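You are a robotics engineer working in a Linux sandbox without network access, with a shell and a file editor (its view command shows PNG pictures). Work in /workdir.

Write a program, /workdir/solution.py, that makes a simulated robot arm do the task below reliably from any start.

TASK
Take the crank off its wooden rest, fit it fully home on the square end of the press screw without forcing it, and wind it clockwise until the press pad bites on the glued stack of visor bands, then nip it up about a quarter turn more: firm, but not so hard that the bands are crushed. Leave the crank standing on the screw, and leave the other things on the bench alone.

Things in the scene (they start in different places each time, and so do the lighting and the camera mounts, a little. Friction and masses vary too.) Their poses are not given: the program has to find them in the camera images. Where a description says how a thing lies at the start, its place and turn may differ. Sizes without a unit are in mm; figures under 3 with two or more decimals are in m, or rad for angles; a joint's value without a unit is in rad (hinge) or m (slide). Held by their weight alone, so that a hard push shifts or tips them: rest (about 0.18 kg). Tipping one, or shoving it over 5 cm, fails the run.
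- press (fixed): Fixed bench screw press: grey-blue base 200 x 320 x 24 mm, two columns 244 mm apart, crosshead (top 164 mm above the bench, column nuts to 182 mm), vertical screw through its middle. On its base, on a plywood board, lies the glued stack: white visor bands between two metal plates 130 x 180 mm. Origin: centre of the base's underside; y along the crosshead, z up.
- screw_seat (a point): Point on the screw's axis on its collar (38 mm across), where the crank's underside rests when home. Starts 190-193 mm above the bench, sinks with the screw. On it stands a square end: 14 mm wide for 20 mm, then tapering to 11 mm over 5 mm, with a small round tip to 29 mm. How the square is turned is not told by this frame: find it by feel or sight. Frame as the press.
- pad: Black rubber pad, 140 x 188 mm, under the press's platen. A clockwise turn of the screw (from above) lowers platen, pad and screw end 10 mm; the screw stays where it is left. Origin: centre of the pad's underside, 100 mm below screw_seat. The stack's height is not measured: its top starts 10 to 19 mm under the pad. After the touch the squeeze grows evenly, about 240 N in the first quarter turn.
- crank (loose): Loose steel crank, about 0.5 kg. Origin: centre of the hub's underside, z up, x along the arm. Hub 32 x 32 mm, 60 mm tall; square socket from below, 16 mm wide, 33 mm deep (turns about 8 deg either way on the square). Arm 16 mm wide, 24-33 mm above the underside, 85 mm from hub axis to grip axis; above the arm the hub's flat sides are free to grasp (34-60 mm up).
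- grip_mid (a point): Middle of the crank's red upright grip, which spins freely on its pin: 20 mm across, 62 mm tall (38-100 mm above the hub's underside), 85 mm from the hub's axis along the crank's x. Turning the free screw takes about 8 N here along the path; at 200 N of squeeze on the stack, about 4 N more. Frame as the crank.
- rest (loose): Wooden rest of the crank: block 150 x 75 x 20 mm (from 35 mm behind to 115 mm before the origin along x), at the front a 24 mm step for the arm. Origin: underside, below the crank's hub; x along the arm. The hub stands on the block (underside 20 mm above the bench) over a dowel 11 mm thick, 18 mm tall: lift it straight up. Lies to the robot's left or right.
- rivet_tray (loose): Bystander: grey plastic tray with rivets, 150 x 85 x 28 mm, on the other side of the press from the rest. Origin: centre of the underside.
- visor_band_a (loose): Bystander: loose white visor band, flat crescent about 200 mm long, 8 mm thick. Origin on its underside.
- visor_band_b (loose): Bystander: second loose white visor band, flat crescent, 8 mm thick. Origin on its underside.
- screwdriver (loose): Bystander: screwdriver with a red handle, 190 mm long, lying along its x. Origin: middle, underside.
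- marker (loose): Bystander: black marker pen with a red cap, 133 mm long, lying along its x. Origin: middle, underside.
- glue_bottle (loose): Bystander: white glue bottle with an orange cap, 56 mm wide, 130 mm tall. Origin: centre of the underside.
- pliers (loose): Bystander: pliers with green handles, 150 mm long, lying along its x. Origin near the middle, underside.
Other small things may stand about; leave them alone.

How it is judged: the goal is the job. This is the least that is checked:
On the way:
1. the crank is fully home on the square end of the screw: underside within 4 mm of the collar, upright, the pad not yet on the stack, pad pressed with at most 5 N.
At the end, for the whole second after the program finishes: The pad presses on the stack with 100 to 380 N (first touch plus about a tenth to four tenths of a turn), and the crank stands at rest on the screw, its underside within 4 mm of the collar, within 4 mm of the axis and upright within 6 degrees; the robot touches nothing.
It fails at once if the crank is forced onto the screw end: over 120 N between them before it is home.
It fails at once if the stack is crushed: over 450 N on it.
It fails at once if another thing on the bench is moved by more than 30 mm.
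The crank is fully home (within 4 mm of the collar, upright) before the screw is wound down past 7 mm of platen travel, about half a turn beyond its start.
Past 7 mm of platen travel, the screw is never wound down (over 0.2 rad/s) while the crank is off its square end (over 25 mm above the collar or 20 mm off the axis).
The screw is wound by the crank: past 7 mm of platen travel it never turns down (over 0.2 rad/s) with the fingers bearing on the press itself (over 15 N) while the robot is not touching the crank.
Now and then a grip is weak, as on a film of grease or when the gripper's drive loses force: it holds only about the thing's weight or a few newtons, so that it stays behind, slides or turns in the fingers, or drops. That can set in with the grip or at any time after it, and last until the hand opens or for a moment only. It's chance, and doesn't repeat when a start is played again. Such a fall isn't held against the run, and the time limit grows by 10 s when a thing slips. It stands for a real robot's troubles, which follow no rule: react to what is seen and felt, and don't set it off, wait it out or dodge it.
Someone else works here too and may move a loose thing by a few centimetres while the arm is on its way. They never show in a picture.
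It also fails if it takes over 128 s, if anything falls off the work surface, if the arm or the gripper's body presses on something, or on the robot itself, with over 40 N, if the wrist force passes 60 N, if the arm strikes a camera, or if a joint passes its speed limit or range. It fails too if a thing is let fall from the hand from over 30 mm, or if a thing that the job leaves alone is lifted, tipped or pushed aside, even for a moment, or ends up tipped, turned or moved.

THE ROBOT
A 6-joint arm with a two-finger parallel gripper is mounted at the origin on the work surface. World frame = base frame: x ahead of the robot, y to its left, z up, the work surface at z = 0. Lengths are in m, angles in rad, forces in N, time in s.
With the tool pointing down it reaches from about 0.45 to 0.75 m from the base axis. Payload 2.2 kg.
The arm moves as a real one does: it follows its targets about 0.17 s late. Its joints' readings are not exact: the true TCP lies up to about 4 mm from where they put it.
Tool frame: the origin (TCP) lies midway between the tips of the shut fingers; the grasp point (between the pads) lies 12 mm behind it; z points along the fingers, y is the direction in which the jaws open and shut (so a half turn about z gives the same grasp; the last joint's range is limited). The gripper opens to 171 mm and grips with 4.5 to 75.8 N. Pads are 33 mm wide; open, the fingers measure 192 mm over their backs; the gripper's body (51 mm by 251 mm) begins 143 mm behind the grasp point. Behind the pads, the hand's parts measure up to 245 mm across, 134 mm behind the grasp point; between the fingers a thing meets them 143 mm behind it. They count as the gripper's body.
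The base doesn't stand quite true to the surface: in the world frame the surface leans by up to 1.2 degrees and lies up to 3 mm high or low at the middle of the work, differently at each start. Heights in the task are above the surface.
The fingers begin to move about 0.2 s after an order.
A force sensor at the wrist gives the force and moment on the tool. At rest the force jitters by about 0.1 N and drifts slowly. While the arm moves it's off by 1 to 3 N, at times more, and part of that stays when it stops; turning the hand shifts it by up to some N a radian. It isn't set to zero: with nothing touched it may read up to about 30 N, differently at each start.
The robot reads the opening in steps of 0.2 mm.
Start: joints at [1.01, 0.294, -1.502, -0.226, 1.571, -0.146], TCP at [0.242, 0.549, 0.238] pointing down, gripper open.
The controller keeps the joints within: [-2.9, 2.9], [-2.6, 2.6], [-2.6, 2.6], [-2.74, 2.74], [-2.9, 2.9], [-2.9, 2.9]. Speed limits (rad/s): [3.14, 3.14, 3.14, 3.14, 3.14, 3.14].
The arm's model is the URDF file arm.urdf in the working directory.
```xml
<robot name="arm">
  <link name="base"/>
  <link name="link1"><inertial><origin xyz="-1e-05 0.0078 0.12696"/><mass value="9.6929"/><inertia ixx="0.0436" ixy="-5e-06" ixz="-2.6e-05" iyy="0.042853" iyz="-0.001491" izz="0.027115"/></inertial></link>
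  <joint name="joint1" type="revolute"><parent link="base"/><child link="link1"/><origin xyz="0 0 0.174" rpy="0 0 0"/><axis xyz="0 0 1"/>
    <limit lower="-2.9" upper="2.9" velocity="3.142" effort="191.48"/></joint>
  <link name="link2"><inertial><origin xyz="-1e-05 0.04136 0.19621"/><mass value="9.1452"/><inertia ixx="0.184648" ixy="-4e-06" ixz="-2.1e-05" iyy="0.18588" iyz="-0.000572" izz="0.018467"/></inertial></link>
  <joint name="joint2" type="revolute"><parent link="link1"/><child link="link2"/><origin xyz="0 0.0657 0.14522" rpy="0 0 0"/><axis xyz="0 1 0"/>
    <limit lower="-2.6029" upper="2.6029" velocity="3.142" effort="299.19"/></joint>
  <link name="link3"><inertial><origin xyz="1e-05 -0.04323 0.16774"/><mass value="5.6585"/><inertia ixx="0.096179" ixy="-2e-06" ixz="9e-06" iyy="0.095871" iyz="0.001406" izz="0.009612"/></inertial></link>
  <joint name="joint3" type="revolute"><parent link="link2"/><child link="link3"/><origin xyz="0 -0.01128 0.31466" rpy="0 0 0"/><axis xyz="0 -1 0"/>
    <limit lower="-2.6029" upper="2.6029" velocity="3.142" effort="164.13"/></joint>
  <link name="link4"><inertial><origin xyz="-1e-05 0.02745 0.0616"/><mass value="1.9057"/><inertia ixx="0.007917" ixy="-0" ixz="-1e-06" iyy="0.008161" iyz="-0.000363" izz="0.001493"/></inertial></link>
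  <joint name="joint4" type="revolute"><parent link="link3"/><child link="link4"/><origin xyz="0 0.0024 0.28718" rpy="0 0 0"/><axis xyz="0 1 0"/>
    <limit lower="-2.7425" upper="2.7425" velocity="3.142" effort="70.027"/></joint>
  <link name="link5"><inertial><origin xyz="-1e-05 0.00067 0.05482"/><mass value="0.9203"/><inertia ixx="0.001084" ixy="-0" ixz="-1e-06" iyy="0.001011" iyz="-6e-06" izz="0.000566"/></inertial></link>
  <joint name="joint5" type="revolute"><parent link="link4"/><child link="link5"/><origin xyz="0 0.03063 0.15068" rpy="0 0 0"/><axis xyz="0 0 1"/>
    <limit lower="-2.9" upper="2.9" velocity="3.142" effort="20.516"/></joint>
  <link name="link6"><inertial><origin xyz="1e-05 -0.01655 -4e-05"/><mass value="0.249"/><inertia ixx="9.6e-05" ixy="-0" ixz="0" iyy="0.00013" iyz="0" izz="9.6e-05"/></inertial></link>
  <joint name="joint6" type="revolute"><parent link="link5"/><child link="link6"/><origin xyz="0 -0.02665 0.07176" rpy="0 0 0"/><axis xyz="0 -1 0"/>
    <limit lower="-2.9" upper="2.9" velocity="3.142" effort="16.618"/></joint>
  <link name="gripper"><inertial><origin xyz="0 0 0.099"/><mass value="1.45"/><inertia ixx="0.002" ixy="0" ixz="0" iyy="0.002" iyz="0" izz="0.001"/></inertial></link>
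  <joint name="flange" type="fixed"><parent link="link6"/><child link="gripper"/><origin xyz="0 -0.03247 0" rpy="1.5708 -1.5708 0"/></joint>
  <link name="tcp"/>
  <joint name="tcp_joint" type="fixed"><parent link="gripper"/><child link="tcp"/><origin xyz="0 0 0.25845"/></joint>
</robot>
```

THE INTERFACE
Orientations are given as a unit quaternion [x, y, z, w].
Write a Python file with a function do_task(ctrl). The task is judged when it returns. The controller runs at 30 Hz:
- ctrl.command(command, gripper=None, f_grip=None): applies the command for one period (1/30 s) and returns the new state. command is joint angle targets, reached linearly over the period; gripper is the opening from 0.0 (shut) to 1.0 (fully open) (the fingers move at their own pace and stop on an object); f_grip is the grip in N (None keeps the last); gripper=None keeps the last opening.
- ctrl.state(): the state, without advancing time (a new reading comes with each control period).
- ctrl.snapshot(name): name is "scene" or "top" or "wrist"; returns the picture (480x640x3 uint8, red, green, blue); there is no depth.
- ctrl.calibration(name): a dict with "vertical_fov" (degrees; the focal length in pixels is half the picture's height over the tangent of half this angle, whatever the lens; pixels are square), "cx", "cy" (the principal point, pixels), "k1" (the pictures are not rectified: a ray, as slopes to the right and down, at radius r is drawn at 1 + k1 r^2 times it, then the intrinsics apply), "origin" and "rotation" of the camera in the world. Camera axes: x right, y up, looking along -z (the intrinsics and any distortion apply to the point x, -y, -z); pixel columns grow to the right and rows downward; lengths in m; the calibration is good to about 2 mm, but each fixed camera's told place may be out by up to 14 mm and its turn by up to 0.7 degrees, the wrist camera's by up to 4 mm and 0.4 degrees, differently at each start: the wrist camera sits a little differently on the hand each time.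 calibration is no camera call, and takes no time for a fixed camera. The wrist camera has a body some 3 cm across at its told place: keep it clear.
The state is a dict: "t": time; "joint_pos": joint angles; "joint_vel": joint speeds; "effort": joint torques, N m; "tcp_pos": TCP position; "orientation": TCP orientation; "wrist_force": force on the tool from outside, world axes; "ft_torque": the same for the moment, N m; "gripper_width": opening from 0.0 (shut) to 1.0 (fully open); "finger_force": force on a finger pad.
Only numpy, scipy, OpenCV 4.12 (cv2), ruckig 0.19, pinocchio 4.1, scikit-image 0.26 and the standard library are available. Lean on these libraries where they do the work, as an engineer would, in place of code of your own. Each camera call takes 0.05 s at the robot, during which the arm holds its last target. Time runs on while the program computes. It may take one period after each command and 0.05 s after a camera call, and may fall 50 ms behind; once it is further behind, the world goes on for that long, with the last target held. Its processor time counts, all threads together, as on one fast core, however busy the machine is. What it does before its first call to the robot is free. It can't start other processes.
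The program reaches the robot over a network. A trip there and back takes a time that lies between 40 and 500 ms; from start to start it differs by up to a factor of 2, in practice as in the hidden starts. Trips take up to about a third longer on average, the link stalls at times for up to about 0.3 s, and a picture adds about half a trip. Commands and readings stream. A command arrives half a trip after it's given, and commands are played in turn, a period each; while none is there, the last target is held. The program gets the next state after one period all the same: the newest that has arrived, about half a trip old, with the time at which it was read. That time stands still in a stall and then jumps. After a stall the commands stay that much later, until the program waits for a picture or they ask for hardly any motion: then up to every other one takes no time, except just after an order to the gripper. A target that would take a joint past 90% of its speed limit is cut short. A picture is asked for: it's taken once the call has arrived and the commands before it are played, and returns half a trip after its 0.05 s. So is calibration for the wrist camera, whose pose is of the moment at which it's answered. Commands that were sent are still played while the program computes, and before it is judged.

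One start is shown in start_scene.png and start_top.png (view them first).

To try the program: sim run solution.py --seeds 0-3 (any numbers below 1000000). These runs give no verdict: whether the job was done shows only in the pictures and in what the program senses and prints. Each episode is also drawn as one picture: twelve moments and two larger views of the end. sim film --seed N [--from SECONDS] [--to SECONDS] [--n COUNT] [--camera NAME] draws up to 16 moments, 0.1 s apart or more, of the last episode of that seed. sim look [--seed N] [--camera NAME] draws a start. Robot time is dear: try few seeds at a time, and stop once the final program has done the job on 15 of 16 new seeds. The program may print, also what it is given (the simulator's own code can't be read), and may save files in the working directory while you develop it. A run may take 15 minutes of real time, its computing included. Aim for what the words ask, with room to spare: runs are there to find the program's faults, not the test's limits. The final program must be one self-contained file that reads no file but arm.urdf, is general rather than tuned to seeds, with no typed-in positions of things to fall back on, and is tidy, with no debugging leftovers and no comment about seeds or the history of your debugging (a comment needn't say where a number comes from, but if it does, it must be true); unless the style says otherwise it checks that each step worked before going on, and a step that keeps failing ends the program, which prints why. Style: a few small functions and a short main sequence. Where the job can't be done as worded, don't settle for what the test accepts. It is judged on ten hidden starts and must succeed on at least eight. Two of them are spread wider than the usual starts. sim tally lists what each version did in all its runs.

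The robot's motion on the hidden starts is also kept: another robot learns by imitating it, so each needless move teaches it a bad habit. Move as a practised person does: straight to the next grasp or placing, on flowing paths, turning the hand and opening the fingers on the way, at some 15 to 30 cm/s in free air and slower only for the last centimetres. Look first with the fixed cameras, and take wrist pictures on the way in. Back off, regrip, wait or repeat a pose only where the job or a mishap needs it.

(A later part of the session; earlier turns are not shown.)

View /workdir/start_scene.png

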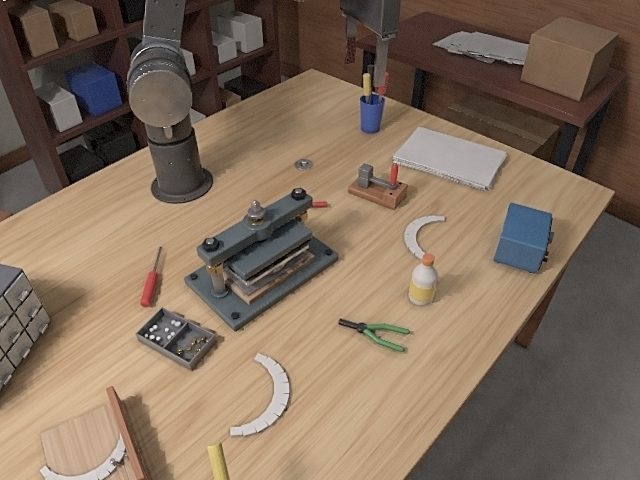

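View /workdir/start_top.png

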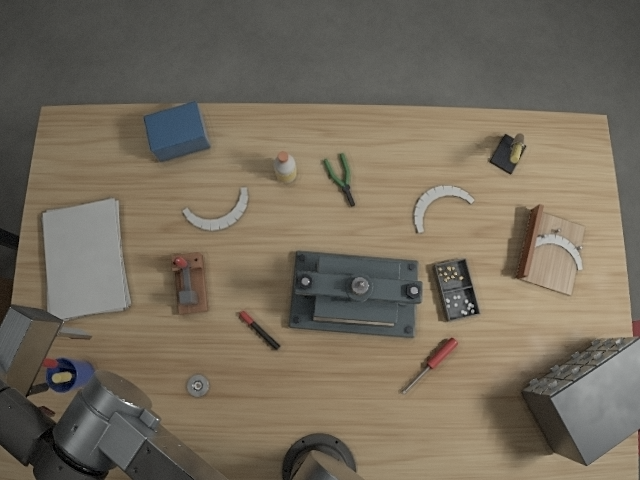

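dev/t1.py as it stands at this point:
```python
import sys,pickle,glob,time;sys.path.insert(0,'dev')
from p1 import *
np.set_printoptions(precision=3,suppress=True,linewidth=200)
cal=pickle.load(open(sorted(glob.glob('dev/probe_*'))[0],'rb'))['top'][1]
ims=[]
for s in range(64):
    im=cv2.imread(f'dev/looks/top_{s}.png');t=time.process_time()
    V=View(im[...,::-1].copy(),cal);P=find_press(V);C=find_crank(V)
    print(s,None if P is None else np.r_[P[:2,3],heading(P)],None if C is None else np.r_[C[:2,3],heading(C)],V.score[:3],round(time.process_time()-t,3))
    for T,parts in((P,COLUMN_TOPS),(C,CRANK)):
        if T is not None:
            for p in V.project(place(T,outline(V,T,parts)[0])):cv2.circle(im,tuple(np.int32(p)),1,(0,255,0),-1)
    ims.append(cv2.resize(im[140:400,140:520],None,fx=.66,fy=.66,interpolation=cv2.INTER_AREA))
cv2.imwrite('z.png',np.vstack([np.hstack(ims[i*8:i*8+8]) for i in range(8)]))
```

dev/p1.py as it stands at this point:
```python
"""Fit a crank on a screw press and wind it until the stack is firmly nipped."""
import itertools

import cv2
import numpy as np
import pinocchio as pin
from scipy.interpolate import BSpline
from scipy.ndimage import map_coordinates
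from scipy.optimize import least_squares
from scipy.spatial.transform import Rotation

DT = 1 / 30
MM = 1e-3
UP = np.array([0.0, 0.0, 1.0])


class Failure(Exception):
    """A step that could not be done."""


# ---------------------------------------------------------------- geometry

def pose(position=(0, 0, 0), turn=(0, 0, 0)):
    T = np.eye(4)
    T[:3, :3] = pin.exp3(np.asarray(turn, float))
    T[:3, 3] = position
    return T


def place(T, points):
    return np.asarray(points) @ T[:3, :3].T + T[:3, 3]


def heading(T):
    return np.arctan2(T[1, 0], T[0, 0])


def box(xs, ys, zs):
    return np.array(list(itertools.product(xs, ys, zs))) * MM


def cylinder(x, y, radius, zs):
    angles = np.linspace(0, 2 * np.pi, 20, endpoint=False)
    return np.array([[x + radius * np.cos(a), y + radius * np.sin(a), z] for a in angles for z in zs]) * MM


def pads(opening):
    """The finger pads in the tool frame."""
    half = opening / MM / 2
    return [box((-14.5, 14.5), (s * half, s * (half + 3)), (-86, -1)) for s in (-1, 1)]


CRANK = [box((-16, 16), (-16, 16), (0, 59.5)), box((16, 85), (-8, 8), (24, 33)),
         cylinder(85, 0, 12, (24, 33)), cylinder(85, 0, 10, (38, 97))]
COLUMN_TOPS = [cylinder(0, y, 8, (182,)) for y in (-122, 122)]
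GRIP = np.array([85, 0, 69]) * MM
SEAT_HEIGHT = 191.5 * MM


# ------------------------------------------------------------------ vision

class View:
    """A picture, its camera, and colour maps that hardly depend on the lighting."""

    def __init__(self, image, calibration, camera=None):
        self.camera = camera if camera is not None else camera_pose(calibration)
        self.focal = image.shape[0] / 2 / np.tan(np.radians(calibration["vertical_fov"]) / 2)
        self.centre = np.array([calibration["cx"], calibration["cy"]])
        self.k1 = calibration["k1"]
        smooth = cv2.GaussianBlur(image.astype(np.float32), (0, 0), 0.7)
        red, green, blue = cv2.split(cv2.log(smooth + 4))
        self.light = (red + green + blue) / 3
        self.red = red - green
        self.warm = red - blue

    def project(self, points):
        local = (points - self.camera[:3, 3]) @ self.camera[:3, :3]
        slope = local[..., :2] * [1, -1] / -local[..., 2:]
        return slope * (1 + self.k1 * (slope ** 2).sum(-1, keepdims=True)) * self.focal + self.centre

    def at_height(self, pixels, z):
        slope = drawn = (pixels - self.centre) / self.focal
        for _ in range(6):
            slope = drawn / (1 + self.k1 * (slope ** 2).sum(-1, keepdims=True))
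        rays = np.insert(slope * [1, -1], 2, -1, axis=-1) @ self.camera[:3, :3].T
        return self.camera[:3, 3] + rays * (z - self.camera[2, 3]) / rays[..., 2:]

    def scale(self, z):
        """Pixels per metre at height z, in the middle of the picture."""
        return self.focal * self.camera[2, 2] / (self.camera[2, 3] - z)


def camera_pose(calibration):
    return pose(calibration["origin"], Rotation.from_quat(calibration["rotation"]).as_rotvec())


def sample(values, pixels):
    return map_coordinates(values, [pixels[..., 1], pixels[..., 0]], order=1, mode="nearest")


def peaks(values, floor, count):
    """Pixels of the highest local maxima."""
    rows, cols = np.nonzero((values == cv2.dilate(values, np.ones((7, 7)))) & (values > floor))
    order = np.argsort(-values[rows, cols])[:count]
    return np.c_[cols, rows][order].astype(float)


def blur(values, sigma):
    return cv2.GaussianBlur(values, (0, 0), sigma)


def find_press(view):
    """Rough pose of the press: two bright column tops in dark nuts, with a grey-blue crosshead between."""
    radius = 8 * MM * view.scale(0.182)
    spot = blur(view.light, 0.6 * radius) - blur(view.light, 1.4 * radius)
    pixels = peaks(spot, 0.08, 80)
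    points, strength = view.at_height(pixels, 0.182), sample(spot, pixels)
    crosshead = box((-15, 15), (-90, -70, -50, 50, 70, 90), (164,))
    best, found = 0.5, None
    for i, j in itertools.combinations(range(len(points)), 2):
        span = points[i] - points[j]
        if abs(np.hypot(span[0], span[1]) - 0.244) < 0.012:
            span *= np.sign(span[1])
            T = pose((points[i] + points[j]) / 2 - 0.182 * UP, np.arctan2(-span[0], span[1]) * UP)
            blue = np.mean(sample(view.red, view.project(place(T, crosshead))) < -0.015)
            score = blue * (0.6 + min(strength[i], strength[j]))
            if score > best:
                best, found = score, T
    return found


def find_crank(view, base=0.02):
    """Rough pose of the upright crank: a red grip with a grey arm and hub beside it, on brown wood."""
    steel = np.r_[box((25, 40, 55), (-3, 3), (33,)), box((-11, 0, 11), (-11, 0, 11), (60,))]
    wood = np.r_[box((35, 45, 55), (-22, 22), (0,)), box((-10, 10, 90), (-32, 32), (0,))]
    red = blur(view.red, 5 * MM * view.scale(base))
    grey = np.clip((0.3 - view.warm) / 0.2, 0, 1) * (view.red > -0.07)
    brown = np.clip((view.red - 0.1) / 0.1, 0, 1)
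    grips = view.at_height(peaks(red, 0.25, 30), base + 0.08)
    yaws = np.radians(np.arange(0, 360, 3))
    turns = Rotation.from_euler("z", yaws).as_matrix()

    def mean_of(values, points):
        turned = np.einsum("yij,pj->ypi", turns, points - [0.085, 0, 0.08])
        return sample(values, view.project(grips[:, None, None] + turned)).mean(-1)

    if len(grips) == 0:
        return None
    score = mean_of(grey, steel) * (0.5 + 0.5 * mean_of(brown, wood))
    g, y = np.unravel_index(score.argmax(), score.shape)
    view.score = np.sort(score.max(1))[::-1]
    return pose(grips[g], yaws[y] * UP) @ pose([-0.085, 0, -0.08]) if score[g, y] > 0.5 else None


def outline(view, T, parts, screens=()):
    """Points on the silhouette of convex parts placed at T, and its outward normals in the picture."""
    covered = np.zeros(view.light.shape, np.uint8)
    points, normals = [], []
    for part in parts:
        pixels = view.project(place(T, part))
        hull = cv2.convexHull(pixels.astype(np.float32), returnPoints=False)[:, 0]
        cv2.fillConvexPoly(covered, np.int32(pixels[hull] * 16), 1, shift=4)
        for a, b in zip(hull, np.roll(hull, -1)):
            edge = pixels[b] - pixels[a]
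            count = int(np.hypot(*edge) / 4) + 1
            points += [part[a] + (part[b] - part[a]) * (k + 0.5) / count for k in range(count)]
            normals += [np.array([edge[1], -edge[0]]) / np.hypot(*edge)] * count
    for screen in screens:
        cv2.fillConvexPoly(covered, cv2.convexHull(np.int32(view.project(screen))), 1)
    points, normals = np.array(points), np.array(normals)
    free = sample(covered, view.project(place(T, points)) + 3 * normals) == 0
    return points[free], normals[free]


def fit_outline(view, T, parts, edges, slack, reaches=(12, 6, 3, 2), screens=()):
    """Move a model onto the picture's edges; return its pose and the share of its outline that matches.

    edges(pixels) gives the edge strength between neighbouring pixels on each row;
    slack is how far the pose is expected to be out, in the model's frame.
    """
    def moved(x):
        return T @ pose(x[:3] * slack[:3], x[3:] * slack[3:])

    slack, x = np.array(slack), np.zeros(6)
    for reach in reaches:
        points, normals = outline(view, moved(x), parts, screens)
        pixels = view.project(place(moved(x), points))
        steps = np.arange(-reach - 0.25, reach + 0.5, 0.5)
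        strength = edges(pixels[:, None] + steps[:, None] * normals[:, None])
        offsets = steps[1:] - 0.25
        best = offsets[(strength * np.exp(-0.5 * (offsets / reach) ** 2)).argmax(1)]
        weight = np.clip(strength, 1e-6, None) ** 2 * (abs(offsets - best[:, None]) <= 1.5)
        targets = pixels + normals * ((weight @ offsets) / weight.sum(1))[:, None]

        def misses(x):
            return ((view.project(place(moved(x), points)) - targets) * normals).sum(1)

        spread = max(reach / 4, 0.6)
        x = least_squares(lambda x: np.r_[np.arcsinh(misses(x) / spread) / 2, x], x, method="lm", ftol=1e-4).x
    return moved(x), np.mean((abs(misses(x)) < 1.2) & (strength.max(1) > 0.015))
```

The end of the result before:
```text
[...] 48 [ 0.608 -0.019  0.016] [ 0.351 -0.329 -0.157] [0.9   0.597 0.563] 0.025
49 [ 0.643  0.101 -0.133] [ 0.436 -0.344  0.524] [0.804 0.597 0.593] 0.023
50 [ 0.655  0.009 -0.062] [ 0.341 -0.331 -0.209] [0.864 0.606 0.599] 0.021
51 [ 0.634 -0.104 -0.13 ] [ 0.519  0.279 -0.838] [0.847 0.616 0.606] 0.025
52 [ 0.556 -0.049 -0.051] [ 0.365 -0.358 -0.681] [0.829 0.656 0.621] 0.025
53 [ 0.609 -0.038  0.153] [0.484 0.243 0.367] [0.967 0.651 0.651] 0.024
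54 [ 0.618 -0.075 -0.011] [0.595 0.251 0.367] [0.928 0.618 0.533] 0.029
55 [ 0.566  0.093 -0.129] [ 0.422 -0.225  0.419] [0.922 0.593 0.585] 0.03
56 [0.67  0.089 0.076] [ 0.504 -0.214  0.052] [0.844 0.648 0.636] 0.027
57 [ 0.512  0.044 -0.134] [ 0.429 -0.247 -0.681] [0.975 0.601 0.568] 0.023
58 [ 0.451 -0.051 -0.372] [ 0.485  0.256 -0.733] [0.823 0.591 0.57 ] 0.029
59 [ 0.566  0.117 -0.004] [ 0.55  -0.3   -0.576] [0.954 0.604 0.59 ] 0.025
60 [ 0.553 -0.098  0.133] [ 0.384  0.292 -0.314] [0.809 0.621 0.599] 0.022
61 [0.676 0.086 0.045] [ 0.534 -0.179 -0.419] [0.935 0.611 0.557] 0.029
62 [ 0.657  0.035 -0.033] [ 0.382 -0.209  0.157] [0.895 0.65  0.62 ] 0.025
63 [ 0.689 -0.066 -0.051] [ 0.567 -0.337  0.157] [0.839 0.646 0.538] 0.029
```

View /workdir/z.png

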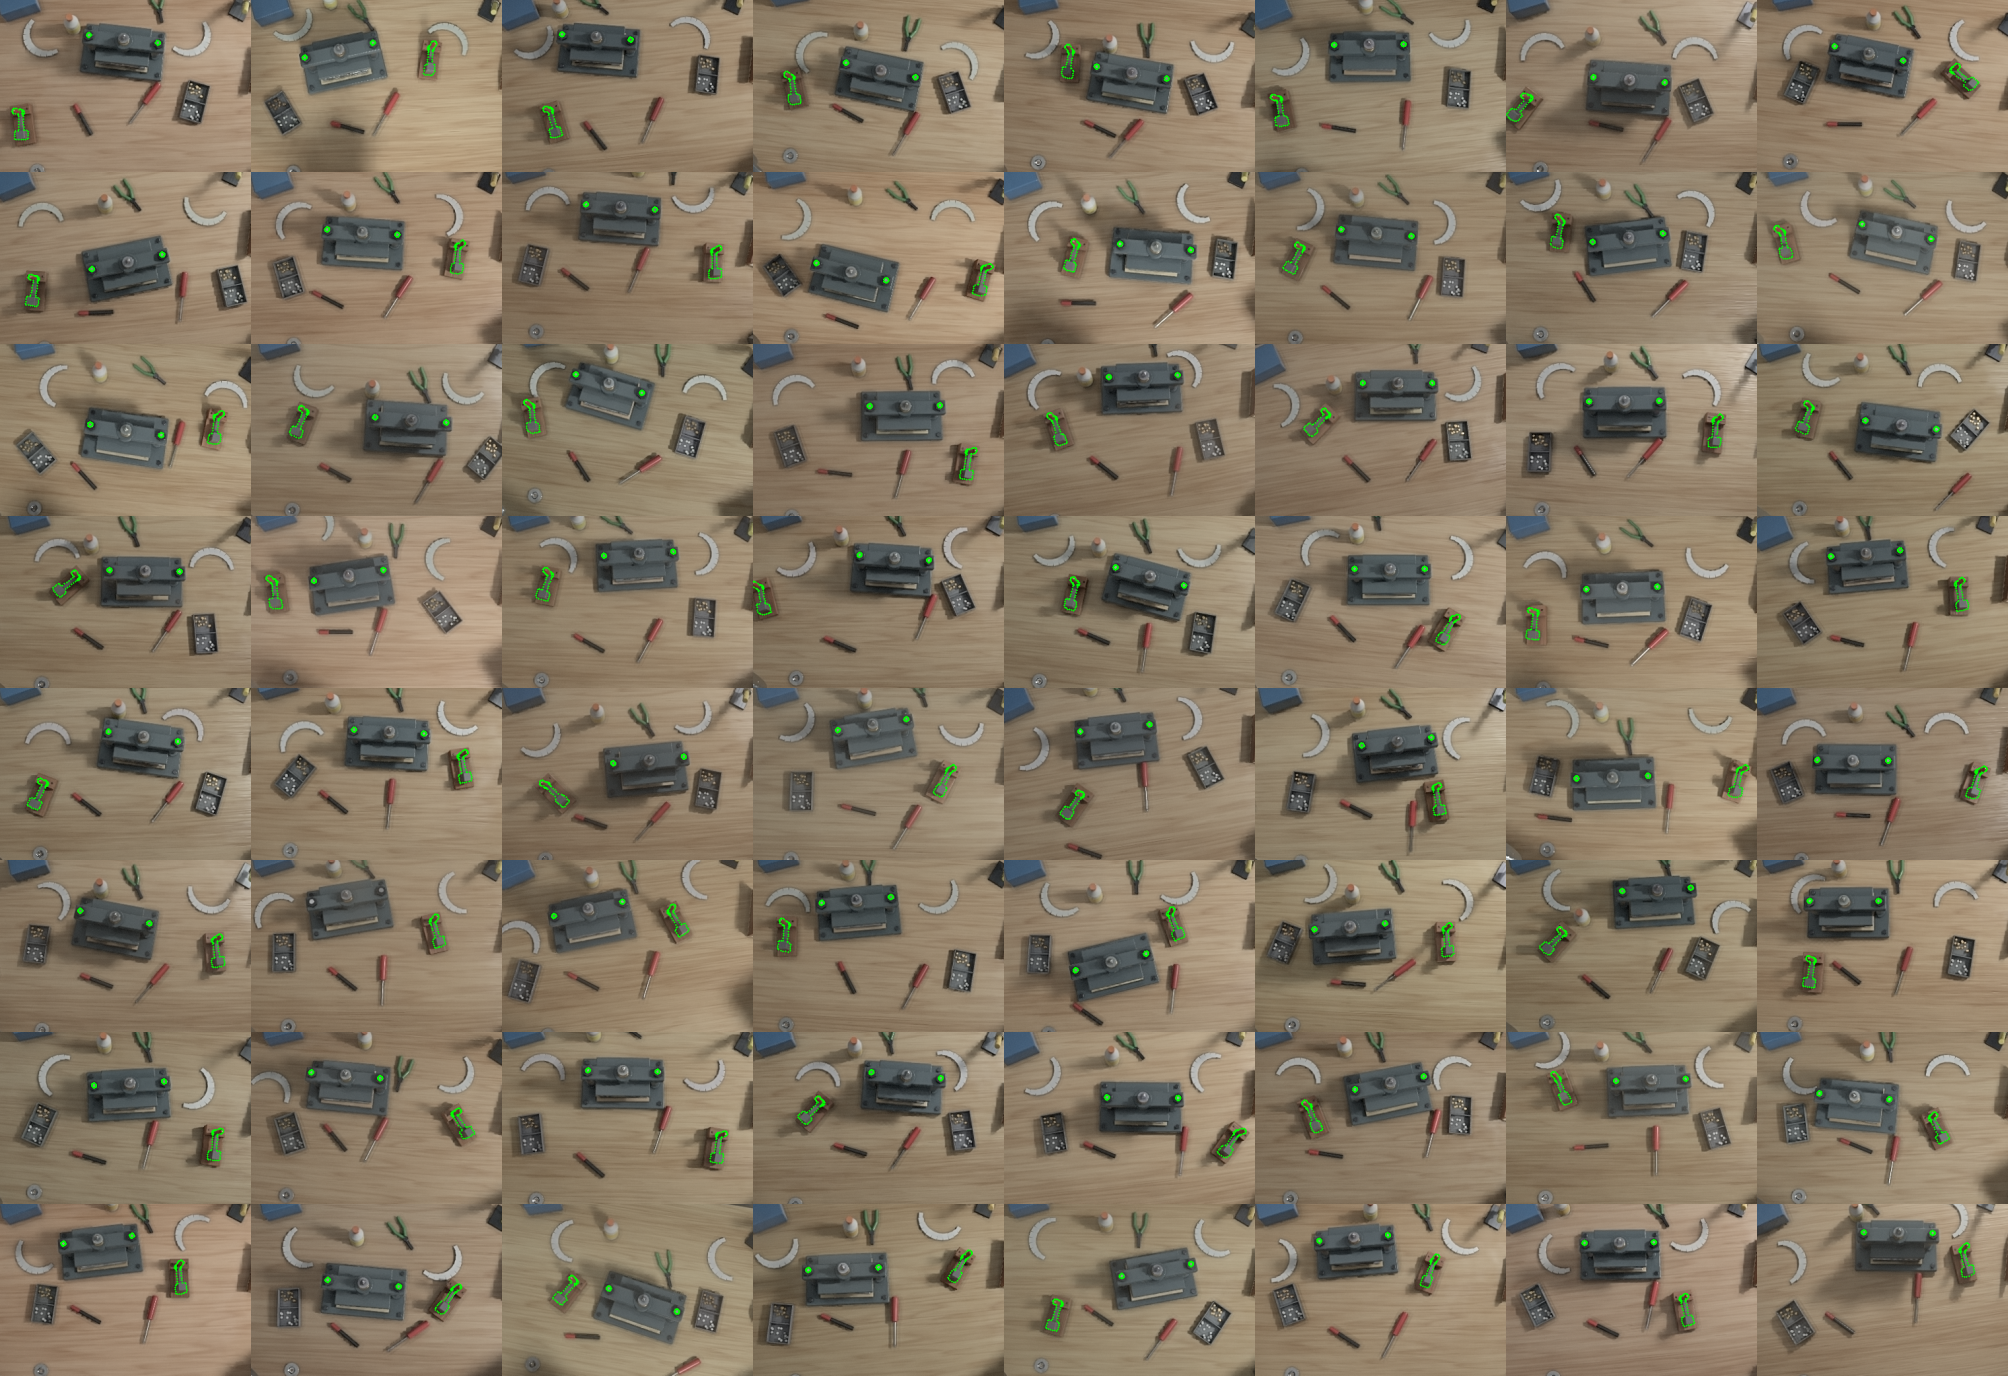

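```bash
cd /workdir; python - <<'E'
s=open('dev/p1.py').read()
a=s.index('def find_press');b=s.index('def outline')
s=s[:a]+'''def ramp(values, zero, one):
    return np.clip((values - zero) / (one - zero), 0, 1)


def find_press(view):
    """Rough pose of the press: two bright column tops in dark nuts, a grey-blue crosshead and a bright collar."""
    radius = 8 * MM * view.scale(0.182)
    spot = blur(view.light, 0.6 * radius) - blur(view.light, 1.4 * radius)
    points = view.at_height(peaks(spot, 0.04, 250), 0.182)
    span = points[:, None] - points
    i, j = np.nonzero((abs(np.linalg.norm(span, axis=2) - 0.244) < 0.014) & (span[..., 1] > 0.1))
    if len(i) == 0:
        return None
    origins, yaws = (points[i] + points[j]) / 2 - 0.182 * UP, np.arctan2(-span[i, j, 0], span[i, j, 1])

    def mean_of(values, model):
        return sample(values, view.project(origins[:, None] + turned(model, yaws))).mean(-1)

    crosshead, collar = box((-15, 15), (-90, -70, 70, 90), (164,)), cylinder(0, 0, 13, (192,))
    score = mean_of(ramp(view.red, 0.04, -0.04), crosshead)
    score *= ramp(mean_of(view.red, collar) - mean_of(view.red, crosshead), -0.02, 0.08)
    for y in (-122, 122):
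        contrast = mean_of(view.light, cylinder(0, y, 4, (182,))) - mean_of(view.light, cylinder(0, y, 13, (180,)))
        score *= np.sqrt(ramp(contrast, 0, 1))
    best = score.argmax()
    view.pscore = np.sort(score)[::-1]
    return pose(origins[best], yaws[best] * UP) if score[best] > 0.15 else None


def find_crank(view, base=0.02):
    """Rough pose of the upright crank: a red grip with a grey arm and hub beside it, on brown wood."""
    red = blur(view.red, 5 * MM * view.scale(base))
    pixels = peaks(red, 0.25, 30)
    if len(pixels) == 0:
        return None
    grips, yaws = view.at_height(pixels, base + 0.08), np.radians(np.arange(0, 360, 3))

    def mean_of(values, model):
        return sample(values, view.project(grips[:, None, None] + turned(model - [0.085, 0, 0.08], yaws))).mean(-1)

    grey = ramp(view.warm, 0.32, 0.12) * (view.red > -0.07)
    wood = np.r_[box((35, 45, 55), (-22, 22), (0,)), box((-10, 10, 90), (-32, 32), (0,))]
    score = mean_of(grey, box((25, 40, 55), (-3, 3), (33,))) * mean_of(grey, box((-11, 0, 11), (-11, 0, 11), (60,)))
    score *= (0.3 + 0.7 * mean_of(ramp(view.red, 0.1, 0.22), wood)) * ramp(sample(red, pixels), 0.1, 0.35)[:, None]
    g, y = np.unravel_index(score.argmax(), score.shape)
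    view.score = np.sort(score.max(1))[::-1]
    return pose(grips[g], yaws[y] * UP) @ pose([-0.085, 0, -0.08]) if score[g, y] > 0.3 else None


'''+s[b:]
s=s.replace('''def heading(T):''','''def turned(points, yaws):
    return np.einsum("yij,pj->ypi", Rotation.from_euler("z", yaws).as_matrix(), points)


def heading(T):''')
open('dev/p1.py','w').write(s)
E
sed -i 's/V.score\[:3\]/V.score[:2],V.pscore[:2]/' dev/t1.py; python dev/t1.py
cat > dev/t2.py <<'E'
import sys,pickle,glob,time;sys.path.insert(0,'dev')
from p1 import *
np.set_printoptions(precision=2,suppress=True,linewidth=200)
def pr(T):return np.r_[T[:3,3]*1e3,np.degrees(pin.log3(T[:3,:3]))]
def draw(im,V,T,parts,c):
    for p in V.project(place(T,outline(V,T,parts)[0])):cv2.circle(im,tuple(np.int32((p+.5)*3)),1,c,-1)
rows=[]
for fn in sorted(glob.glob('dev/ex_*.pkl')):
    d=pickle.load(open(fn,'rb'));row=[]
    for n,im,Tc,Tt in d['shots']:
        t=time.process_time()
        V=View(im,d['wc'],Tc);big=cv2.resize(im[...,::-1],None,fx=3,fy=3,interpolation=cv2.INTER_CUBIC)
        lin=np.exp(V.light)/100
        P=pads(.0855 if n=='c' else .0325)
        F,q=fit_outline(V,Tt,P,lambda px:np.diff(sample(lin,px)),[.003]*3+[.004]*3,(16,8,3,2))
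        print('pads',pr(np.linalg.inv(Tt)@F),round(q,2),end=' ');draw(big,V,F,P,(0,255,0))
        V.camera=Tt@np.linalg.inv(F)@Tc
        if n=='c':
            C=find_crank(V);ed=lambda px:np.hypot(np.diff(sample(V.warm,px)),np.diff(sample(V.red,px)))
            C,q=fit_outline(V,C,CRANK,ed,[.01,.01,.005,.01,.01,.1]);parts=CRANK;sc=V.score[:2]
        else:
            C=find_press(V);C,q=fit_outline(V,C,COLUMN_TOPS,lambda px:-np.diff(sample(lin,px)),[.01,.01,.01,.002,.002,.1],(6,3,2));parts=COLUMN_TOPS;sc=V.pscore[:2]
        print(n,pr(C),round(q,2),sc,round(time.process_time()-t,3));draw(big,V,C,parts,(0,255,255));row.append(big)
    rows.append(np.hstack([row[1][200:1350,250:1250],row[3][200:1350,300:1300]]))
cv2.imwrite('z.png',np.vstack(rows))
E
python dev/t2.py
```

View /workdir/z.png

```text
0 [ 0.654 -0.    -0.16 ] [0.336 0.396 0.052] [0.774 0.417] [0.801 0.301] 0.032
1 [0.619 0.125 0.177] [ 0.563 -0.209 -0.157] [0.908 0.376] [0.669 0.183] 0.027
2 [ 0.666  0.102 -0.125] [0.342 0.273 0.262] [0.868 0.423] [0.934 0.309] 0.026
3 [ 0.542 -0.01  -0.252] [0.469 0.32  0.157] [0.815 0.431] [0.878 0.334] 0.025
4 [ 0.533 -0.01  -0.214] [ 0.569  0.234 -0.157] [0.728 0.438] [0.856 0.343] 0.03
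5 [ 0.635  0.034 -0.033] [0.387 0.376 0.157] [0.724 0.358] [0.963 0.347] 0.021
6 [ 0.508  0.006 -0.115] [ 0.413  0.449 -0.733] [0.745 0.443] [0.803 0.176] 0.023
7 [ 0.603  0.042 -0.255] [ 0.501 -0.342  0.838] [0.758 0.468] [0.818 0.275] 0.029
8 [ 0.474 -0.006  0.164] [ 0.357  0.359 -0.209] [0.72  0.389] [0.97  0.229] 0.029
9 [ 0.58   0.045 -0.12 ] [ 0.455 -0.306 -0.157] [0.767 0.461] [0.798 0.235] 0.027
10 [ 0.669  0.016 -0.123] [ 0.433 -0.333 -0.052] [0.683 0.464] [0.6   0.141] 0.026
11 [ 0.444  0.093 -0.283] [ 0.368 -0.379 -0.314] [0.734 0.44 ] [0.938 0.256] 0.029
12 [ 0.522 -0.092 -0.127] [ 0.485  0.225 -0.314] [0.895 0.385] [0.879 0.507] 0.024
13 [ 0.576  0.01  -0.138] [ 0.483  0.343 -0.524] [0.644 0.36 ] [0.59  0.234] 0.023
14 [0.558 0.008 0.082] [ 0.58   0.284 -0.209] [0.794 0.443] [0.901 0.579] 0.028
15 [ 0.578 -0.053 -0.258] [0.541 0.37  0.209] [0.708 0.35 ] [0.59  0.276] 0.028
16 [ 0.488 -0.002 -0.191] [ 0.459 -0.34  -0.209] [0.824 0.407] [0.75  0.432] 0.024
17 [ 0.517 -0.12  -0.117] [ 0.511  0.305 -0.419] [0.608 0.237] [0.555 0.163] 0.023
18 [ 0.655  0.058 -0.327] [0.531 0.361 0.105] [0.686 0.388] [0.728 0.45 ] 0.026
19 [ 0.568 -0.096 -0.032] [ 0.325 -0.324 -0.209] [0.8   0.462] [0.693 0.352] 0.028
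20 [ 0.677 -0.058 -0.011] [0.481 0.262 0.314] [0.85 0.39] [0.884 0.387] 0.027
21 [ 0.651 -0.068 -0.041] [ 0.519  0.264 -0.838] [0.708 0.446] [0.665 0.297] 0.026
22 [ 0.589  0.02  -0.032] [ 0.447 -0.316 -0.157] [0.817 0.291] [0.686 0.206] 0.023
23 [ 0.502 -0.064 -0.166] [ 0.527  0.304 -0.367] [0.658 0.398] [0.836 0.299] 0.026
24 [ 0.594 -0.072 -0.061] [ 0.563  0.25  -0.942] [0.765 0.405] [0.946 0.271] 0.028
25 [0.584 0.091 0.115] [0.517 0.386 0.105] [0.696 0.488] [0.698 0.181] 0.028
26 [ 0.657 -0.048  0.019] [ 0.547  0.323 -0.314] [0.697 0.438] [0.58  0.298] 0.028
27 [ 0.642 -0.063 -0.121] [0.498 0.441 0.209] [0.73  0.397] [0.818 0.307] 0.028
28 [ 0.574 -0.075 -0.308] [ 0.506  0.223 -0.262] [0.81  0.415] [0.992 0.334] 0.025
29 [ 0.602 -0.038 -0.041] [ 0.359 -0.229 -0.576] [0.83  0.383] [0.799 0.306] 0.027
30 [ 0.537  0.03  -0.004] [ 0.396  0.376 -0.105] [0.81  0.416] [0.854 0.356] 0.026
31 [0.662 0.051 0.048] [ 0.481 -0.306  0.105] [0.677 0.441] [0.933 0.252] 0.025
32 [ 0.616 -0.068 -0.187] [ 0.407  0.346 -0.471] [0.807 0.351] [0.722 0.305] 0.027
33 [ 0.635 -0.051 -0.099] [ 0.479 -0.341  0.105] [0.756 0.368] [0.681 0.253] 0.028
34 [ 0.533 -0.076  0.054] [0.416 0.247 0.785] [0.912 0.411] [0.525 0.172] 0.025
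35 [0.663 0.013 0.125] [ 0.435 -0.232 -0.524] [0.786 0.245] [0.394 0.181] 0.023
36 [0.652 0.043 0.065] [ 0.369  0.237 -0.681] [0.931 0.376] [0.529 0.261] 0.025
37 [ 0.599 -0.062  0.074] [ 0.361 -0.217  0.105] [0.927 0.154] [0.685 0.206] 0.03
38 [ 0.479  0.065 -0.002] [ 0.421 -0.395 -0.314] [0.754 0.255] [0.709 0.213] 0.025
39 [ 0.539  0.1   -0.05 ] [ 0.42  -0.343 -0.367] [0.612 0.439] [0.834 0.22 ] 0.025
40 [ 0.59   0.032 -0.228] [ 0.43  -0.352  0.052] [0.699 0.21 ] [0.656 0.169] 0.022
41 [0.672 0.099 0.122] [ 0.513 -0.243  0.209] [0.855 0.315] [0.662 0.275] 0.026
42 [0.624 0.131 0.171] [ 0.56  -0.215  0.471] [0.703 0.4  ] [0.654 0.44 ] 0.023
43 [0.654 0.07  0.044] [ 0.52   0.361 -0.105] [0.753 0.359] [0.732 0.254] 0.029
44 [0.435 0.063 0.194] [ 0.545 -0.192  0.314] [0.786 0.218] [0.937 0.276] 0.029
45 [0.56  0.102 0.043] [ 0.477 -0.257  0.   ] [0.823 0.327] [0.712 0.188] 0.024
46 [ 0.686 -0.098  0.01 ] [ 0.511  0.321 -0.838] [0.622 0.396] [0.739 0.332] 0.024
47 [ 0.652  0.128 -0.045] [ 0.378  0.279 -0.157] [0.918 0.402] [0.657 0.223] 0.028
48 [ 0.608 -0.019  0.016] [ 0.351 -0.329 -0.157] [0.858 0.362] [0.809 0.391] 0.025
49 [ 0.643  0.101 -0.133] [ 0.436 -0.344  0.524] [0.734 0.349] [0.636 0.171] 0.023
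50 [ 0.655  0.009 -0.062] [ 0.341 -0.331 -0.209] [0.793 0.4  ] [0.699 0.18 ] 0.025
51 [ 0.634 -0.104 -0.13 ] [ 0.519  0.279 -0.838] [0.773 0.392] [0.612 0.362] 0.025
52 [ 0.556 -0.049 -0.051] [ 0.365 -0.358 -0.681] [0.732 0.382] [0.981 0.294] 0.031
53 [ 0.609 -0.038  0.153] [0.484 0.243 0.367] [0.936 0.5  ] [0.864 0.47 ] 0.029
54 [ 0.618 -0.075 -0.011] [0.595 0.251 0.367] [0.875 0.444] [0.477 0.18 ] 0.031
55 [ 0.566  0.093 -0.129] [ 0.422 -0.225  0.419] [0.871 0.416] [0.704 0.225] 0.027
56 [0.67  0.089 0.076] [ 0.504 -0.214  0.052] [0.756 0.432] [0.767 0.181] 0.029
57 [ 0.512  0.044 -0.134] [ 0.429 -0.247 -0.681] [0.954 0.374] [0.863 0.273] 0.026
58 [ 0.451 -0.051 -0.372] [ 0.485  0.256 -0.733] [0.734 0.41 ] [0.543 0.15 ] 0.029
59 [ 0.566  0.117 -0.004] [ 0.55  -0.3   -0.576] [0.919 0.376] [0.748 0.263] 0.028
60 [ 0.553 -0.098  0.133] [ 0.384  0.292 -0.314] [0.685 0.441] [0.529 0.22 ] 0.027
61 [0.676 0.086 0.045] [ 0.534 -0.179 -0.419] [0.905 0.423] [0.848 0.257] 0.027
62 [ 0.657  0.035 -0.033] [ 0.382 -0.209  0.157] [0.837 0.49 ] [0.975 0.202] 0.027
63 [ 0.689 -0.066 -0.051] [ 0.567 -0.337  0.157] [0.747 0.439] [0.37  0.169] 0.028
pads [-2.32  1.16  1.61  0.09  0.05  0.18] 0.78 c [334.18 353.78  17.24   0.46   0.52   9.1 ] 0.83 [1. 1.] 0.068
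pads [-2.29  1.15  1.58  0.11  0.08  0.19] 0.78 c [335.69 354.79  19.81   0.58   0.49   9.41] 0.83 [1.   0.85] 0.056
pads [-2.15  1.17  1.61  0.11  0.12  0.2 ] 0.79 c [336.6  354.6   22.05   0.93  -0.13   9.36] 0.86 [0.83 0.31] 0.057
pads [-3.62  0.16  2.7   0.67 -0.02  0.38] 0.81 p [656.34 -28.25   4.1    0.     0.    -7.83] 1.0 [0.73 0.26] 0.046
pads [-3.54  0.17  2.7   0.66 -0.02  0.37] 0.8 p [657.16 -28.29   5.82   0.     0.    -7.73] 1.0 [0.78 0.41] 0.056
pads [-3.65  0.16  2.63  0.67 -0.01  0.39] 0.82 p [654.31 -27.77   1.29  -0.01   0.    -7.85] 1.0 [0.7  0.29] 0.056
pads [-1.16 -2.73  2.16  0.15  0.25  0.34] 0.84 c [ 575.11 -231.24    7.29    0.05   -0.25  -10.56] 0.87 [0.94 0.24] 0.051
pads [-1.18 -2.62  2.19  0.07  0.12  0.33] 0.85 c [ 577.15 -231.89   10.8    -0.09   -0.19  -10.27] 0.83 [0.99 0.24] 0.053
pads [-1.24 -2.61  2.21  0.06  0.09  0.25] 0.85 c [ 576.73 -231.14    9.77    0.22   -0.17  -10.48] 0.86 [0.91 0.21] 0.048
pads [-3.16 -3.57  3.59  0.49 -0.14  0.29] 0.75 p [631.99 104.94   0.8   -0.     0.    10.29] 1.0 [0.47 0.24] 0.046
pads [-3.02 -3.62  3.76  0.52 -0.11  0.27] 0.73 p [632.54 104.34   1.96   0.     0.    10.31] 1.0 [0.48 0.24] 0.049
pads [-3.23 -3.65  3.92  0.5  -0.15  0.31] 0.75 p [630.41 104.78  -1.39   0.01  -0.    10.33] 1.0 [0.49 0.23] 0.048
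```

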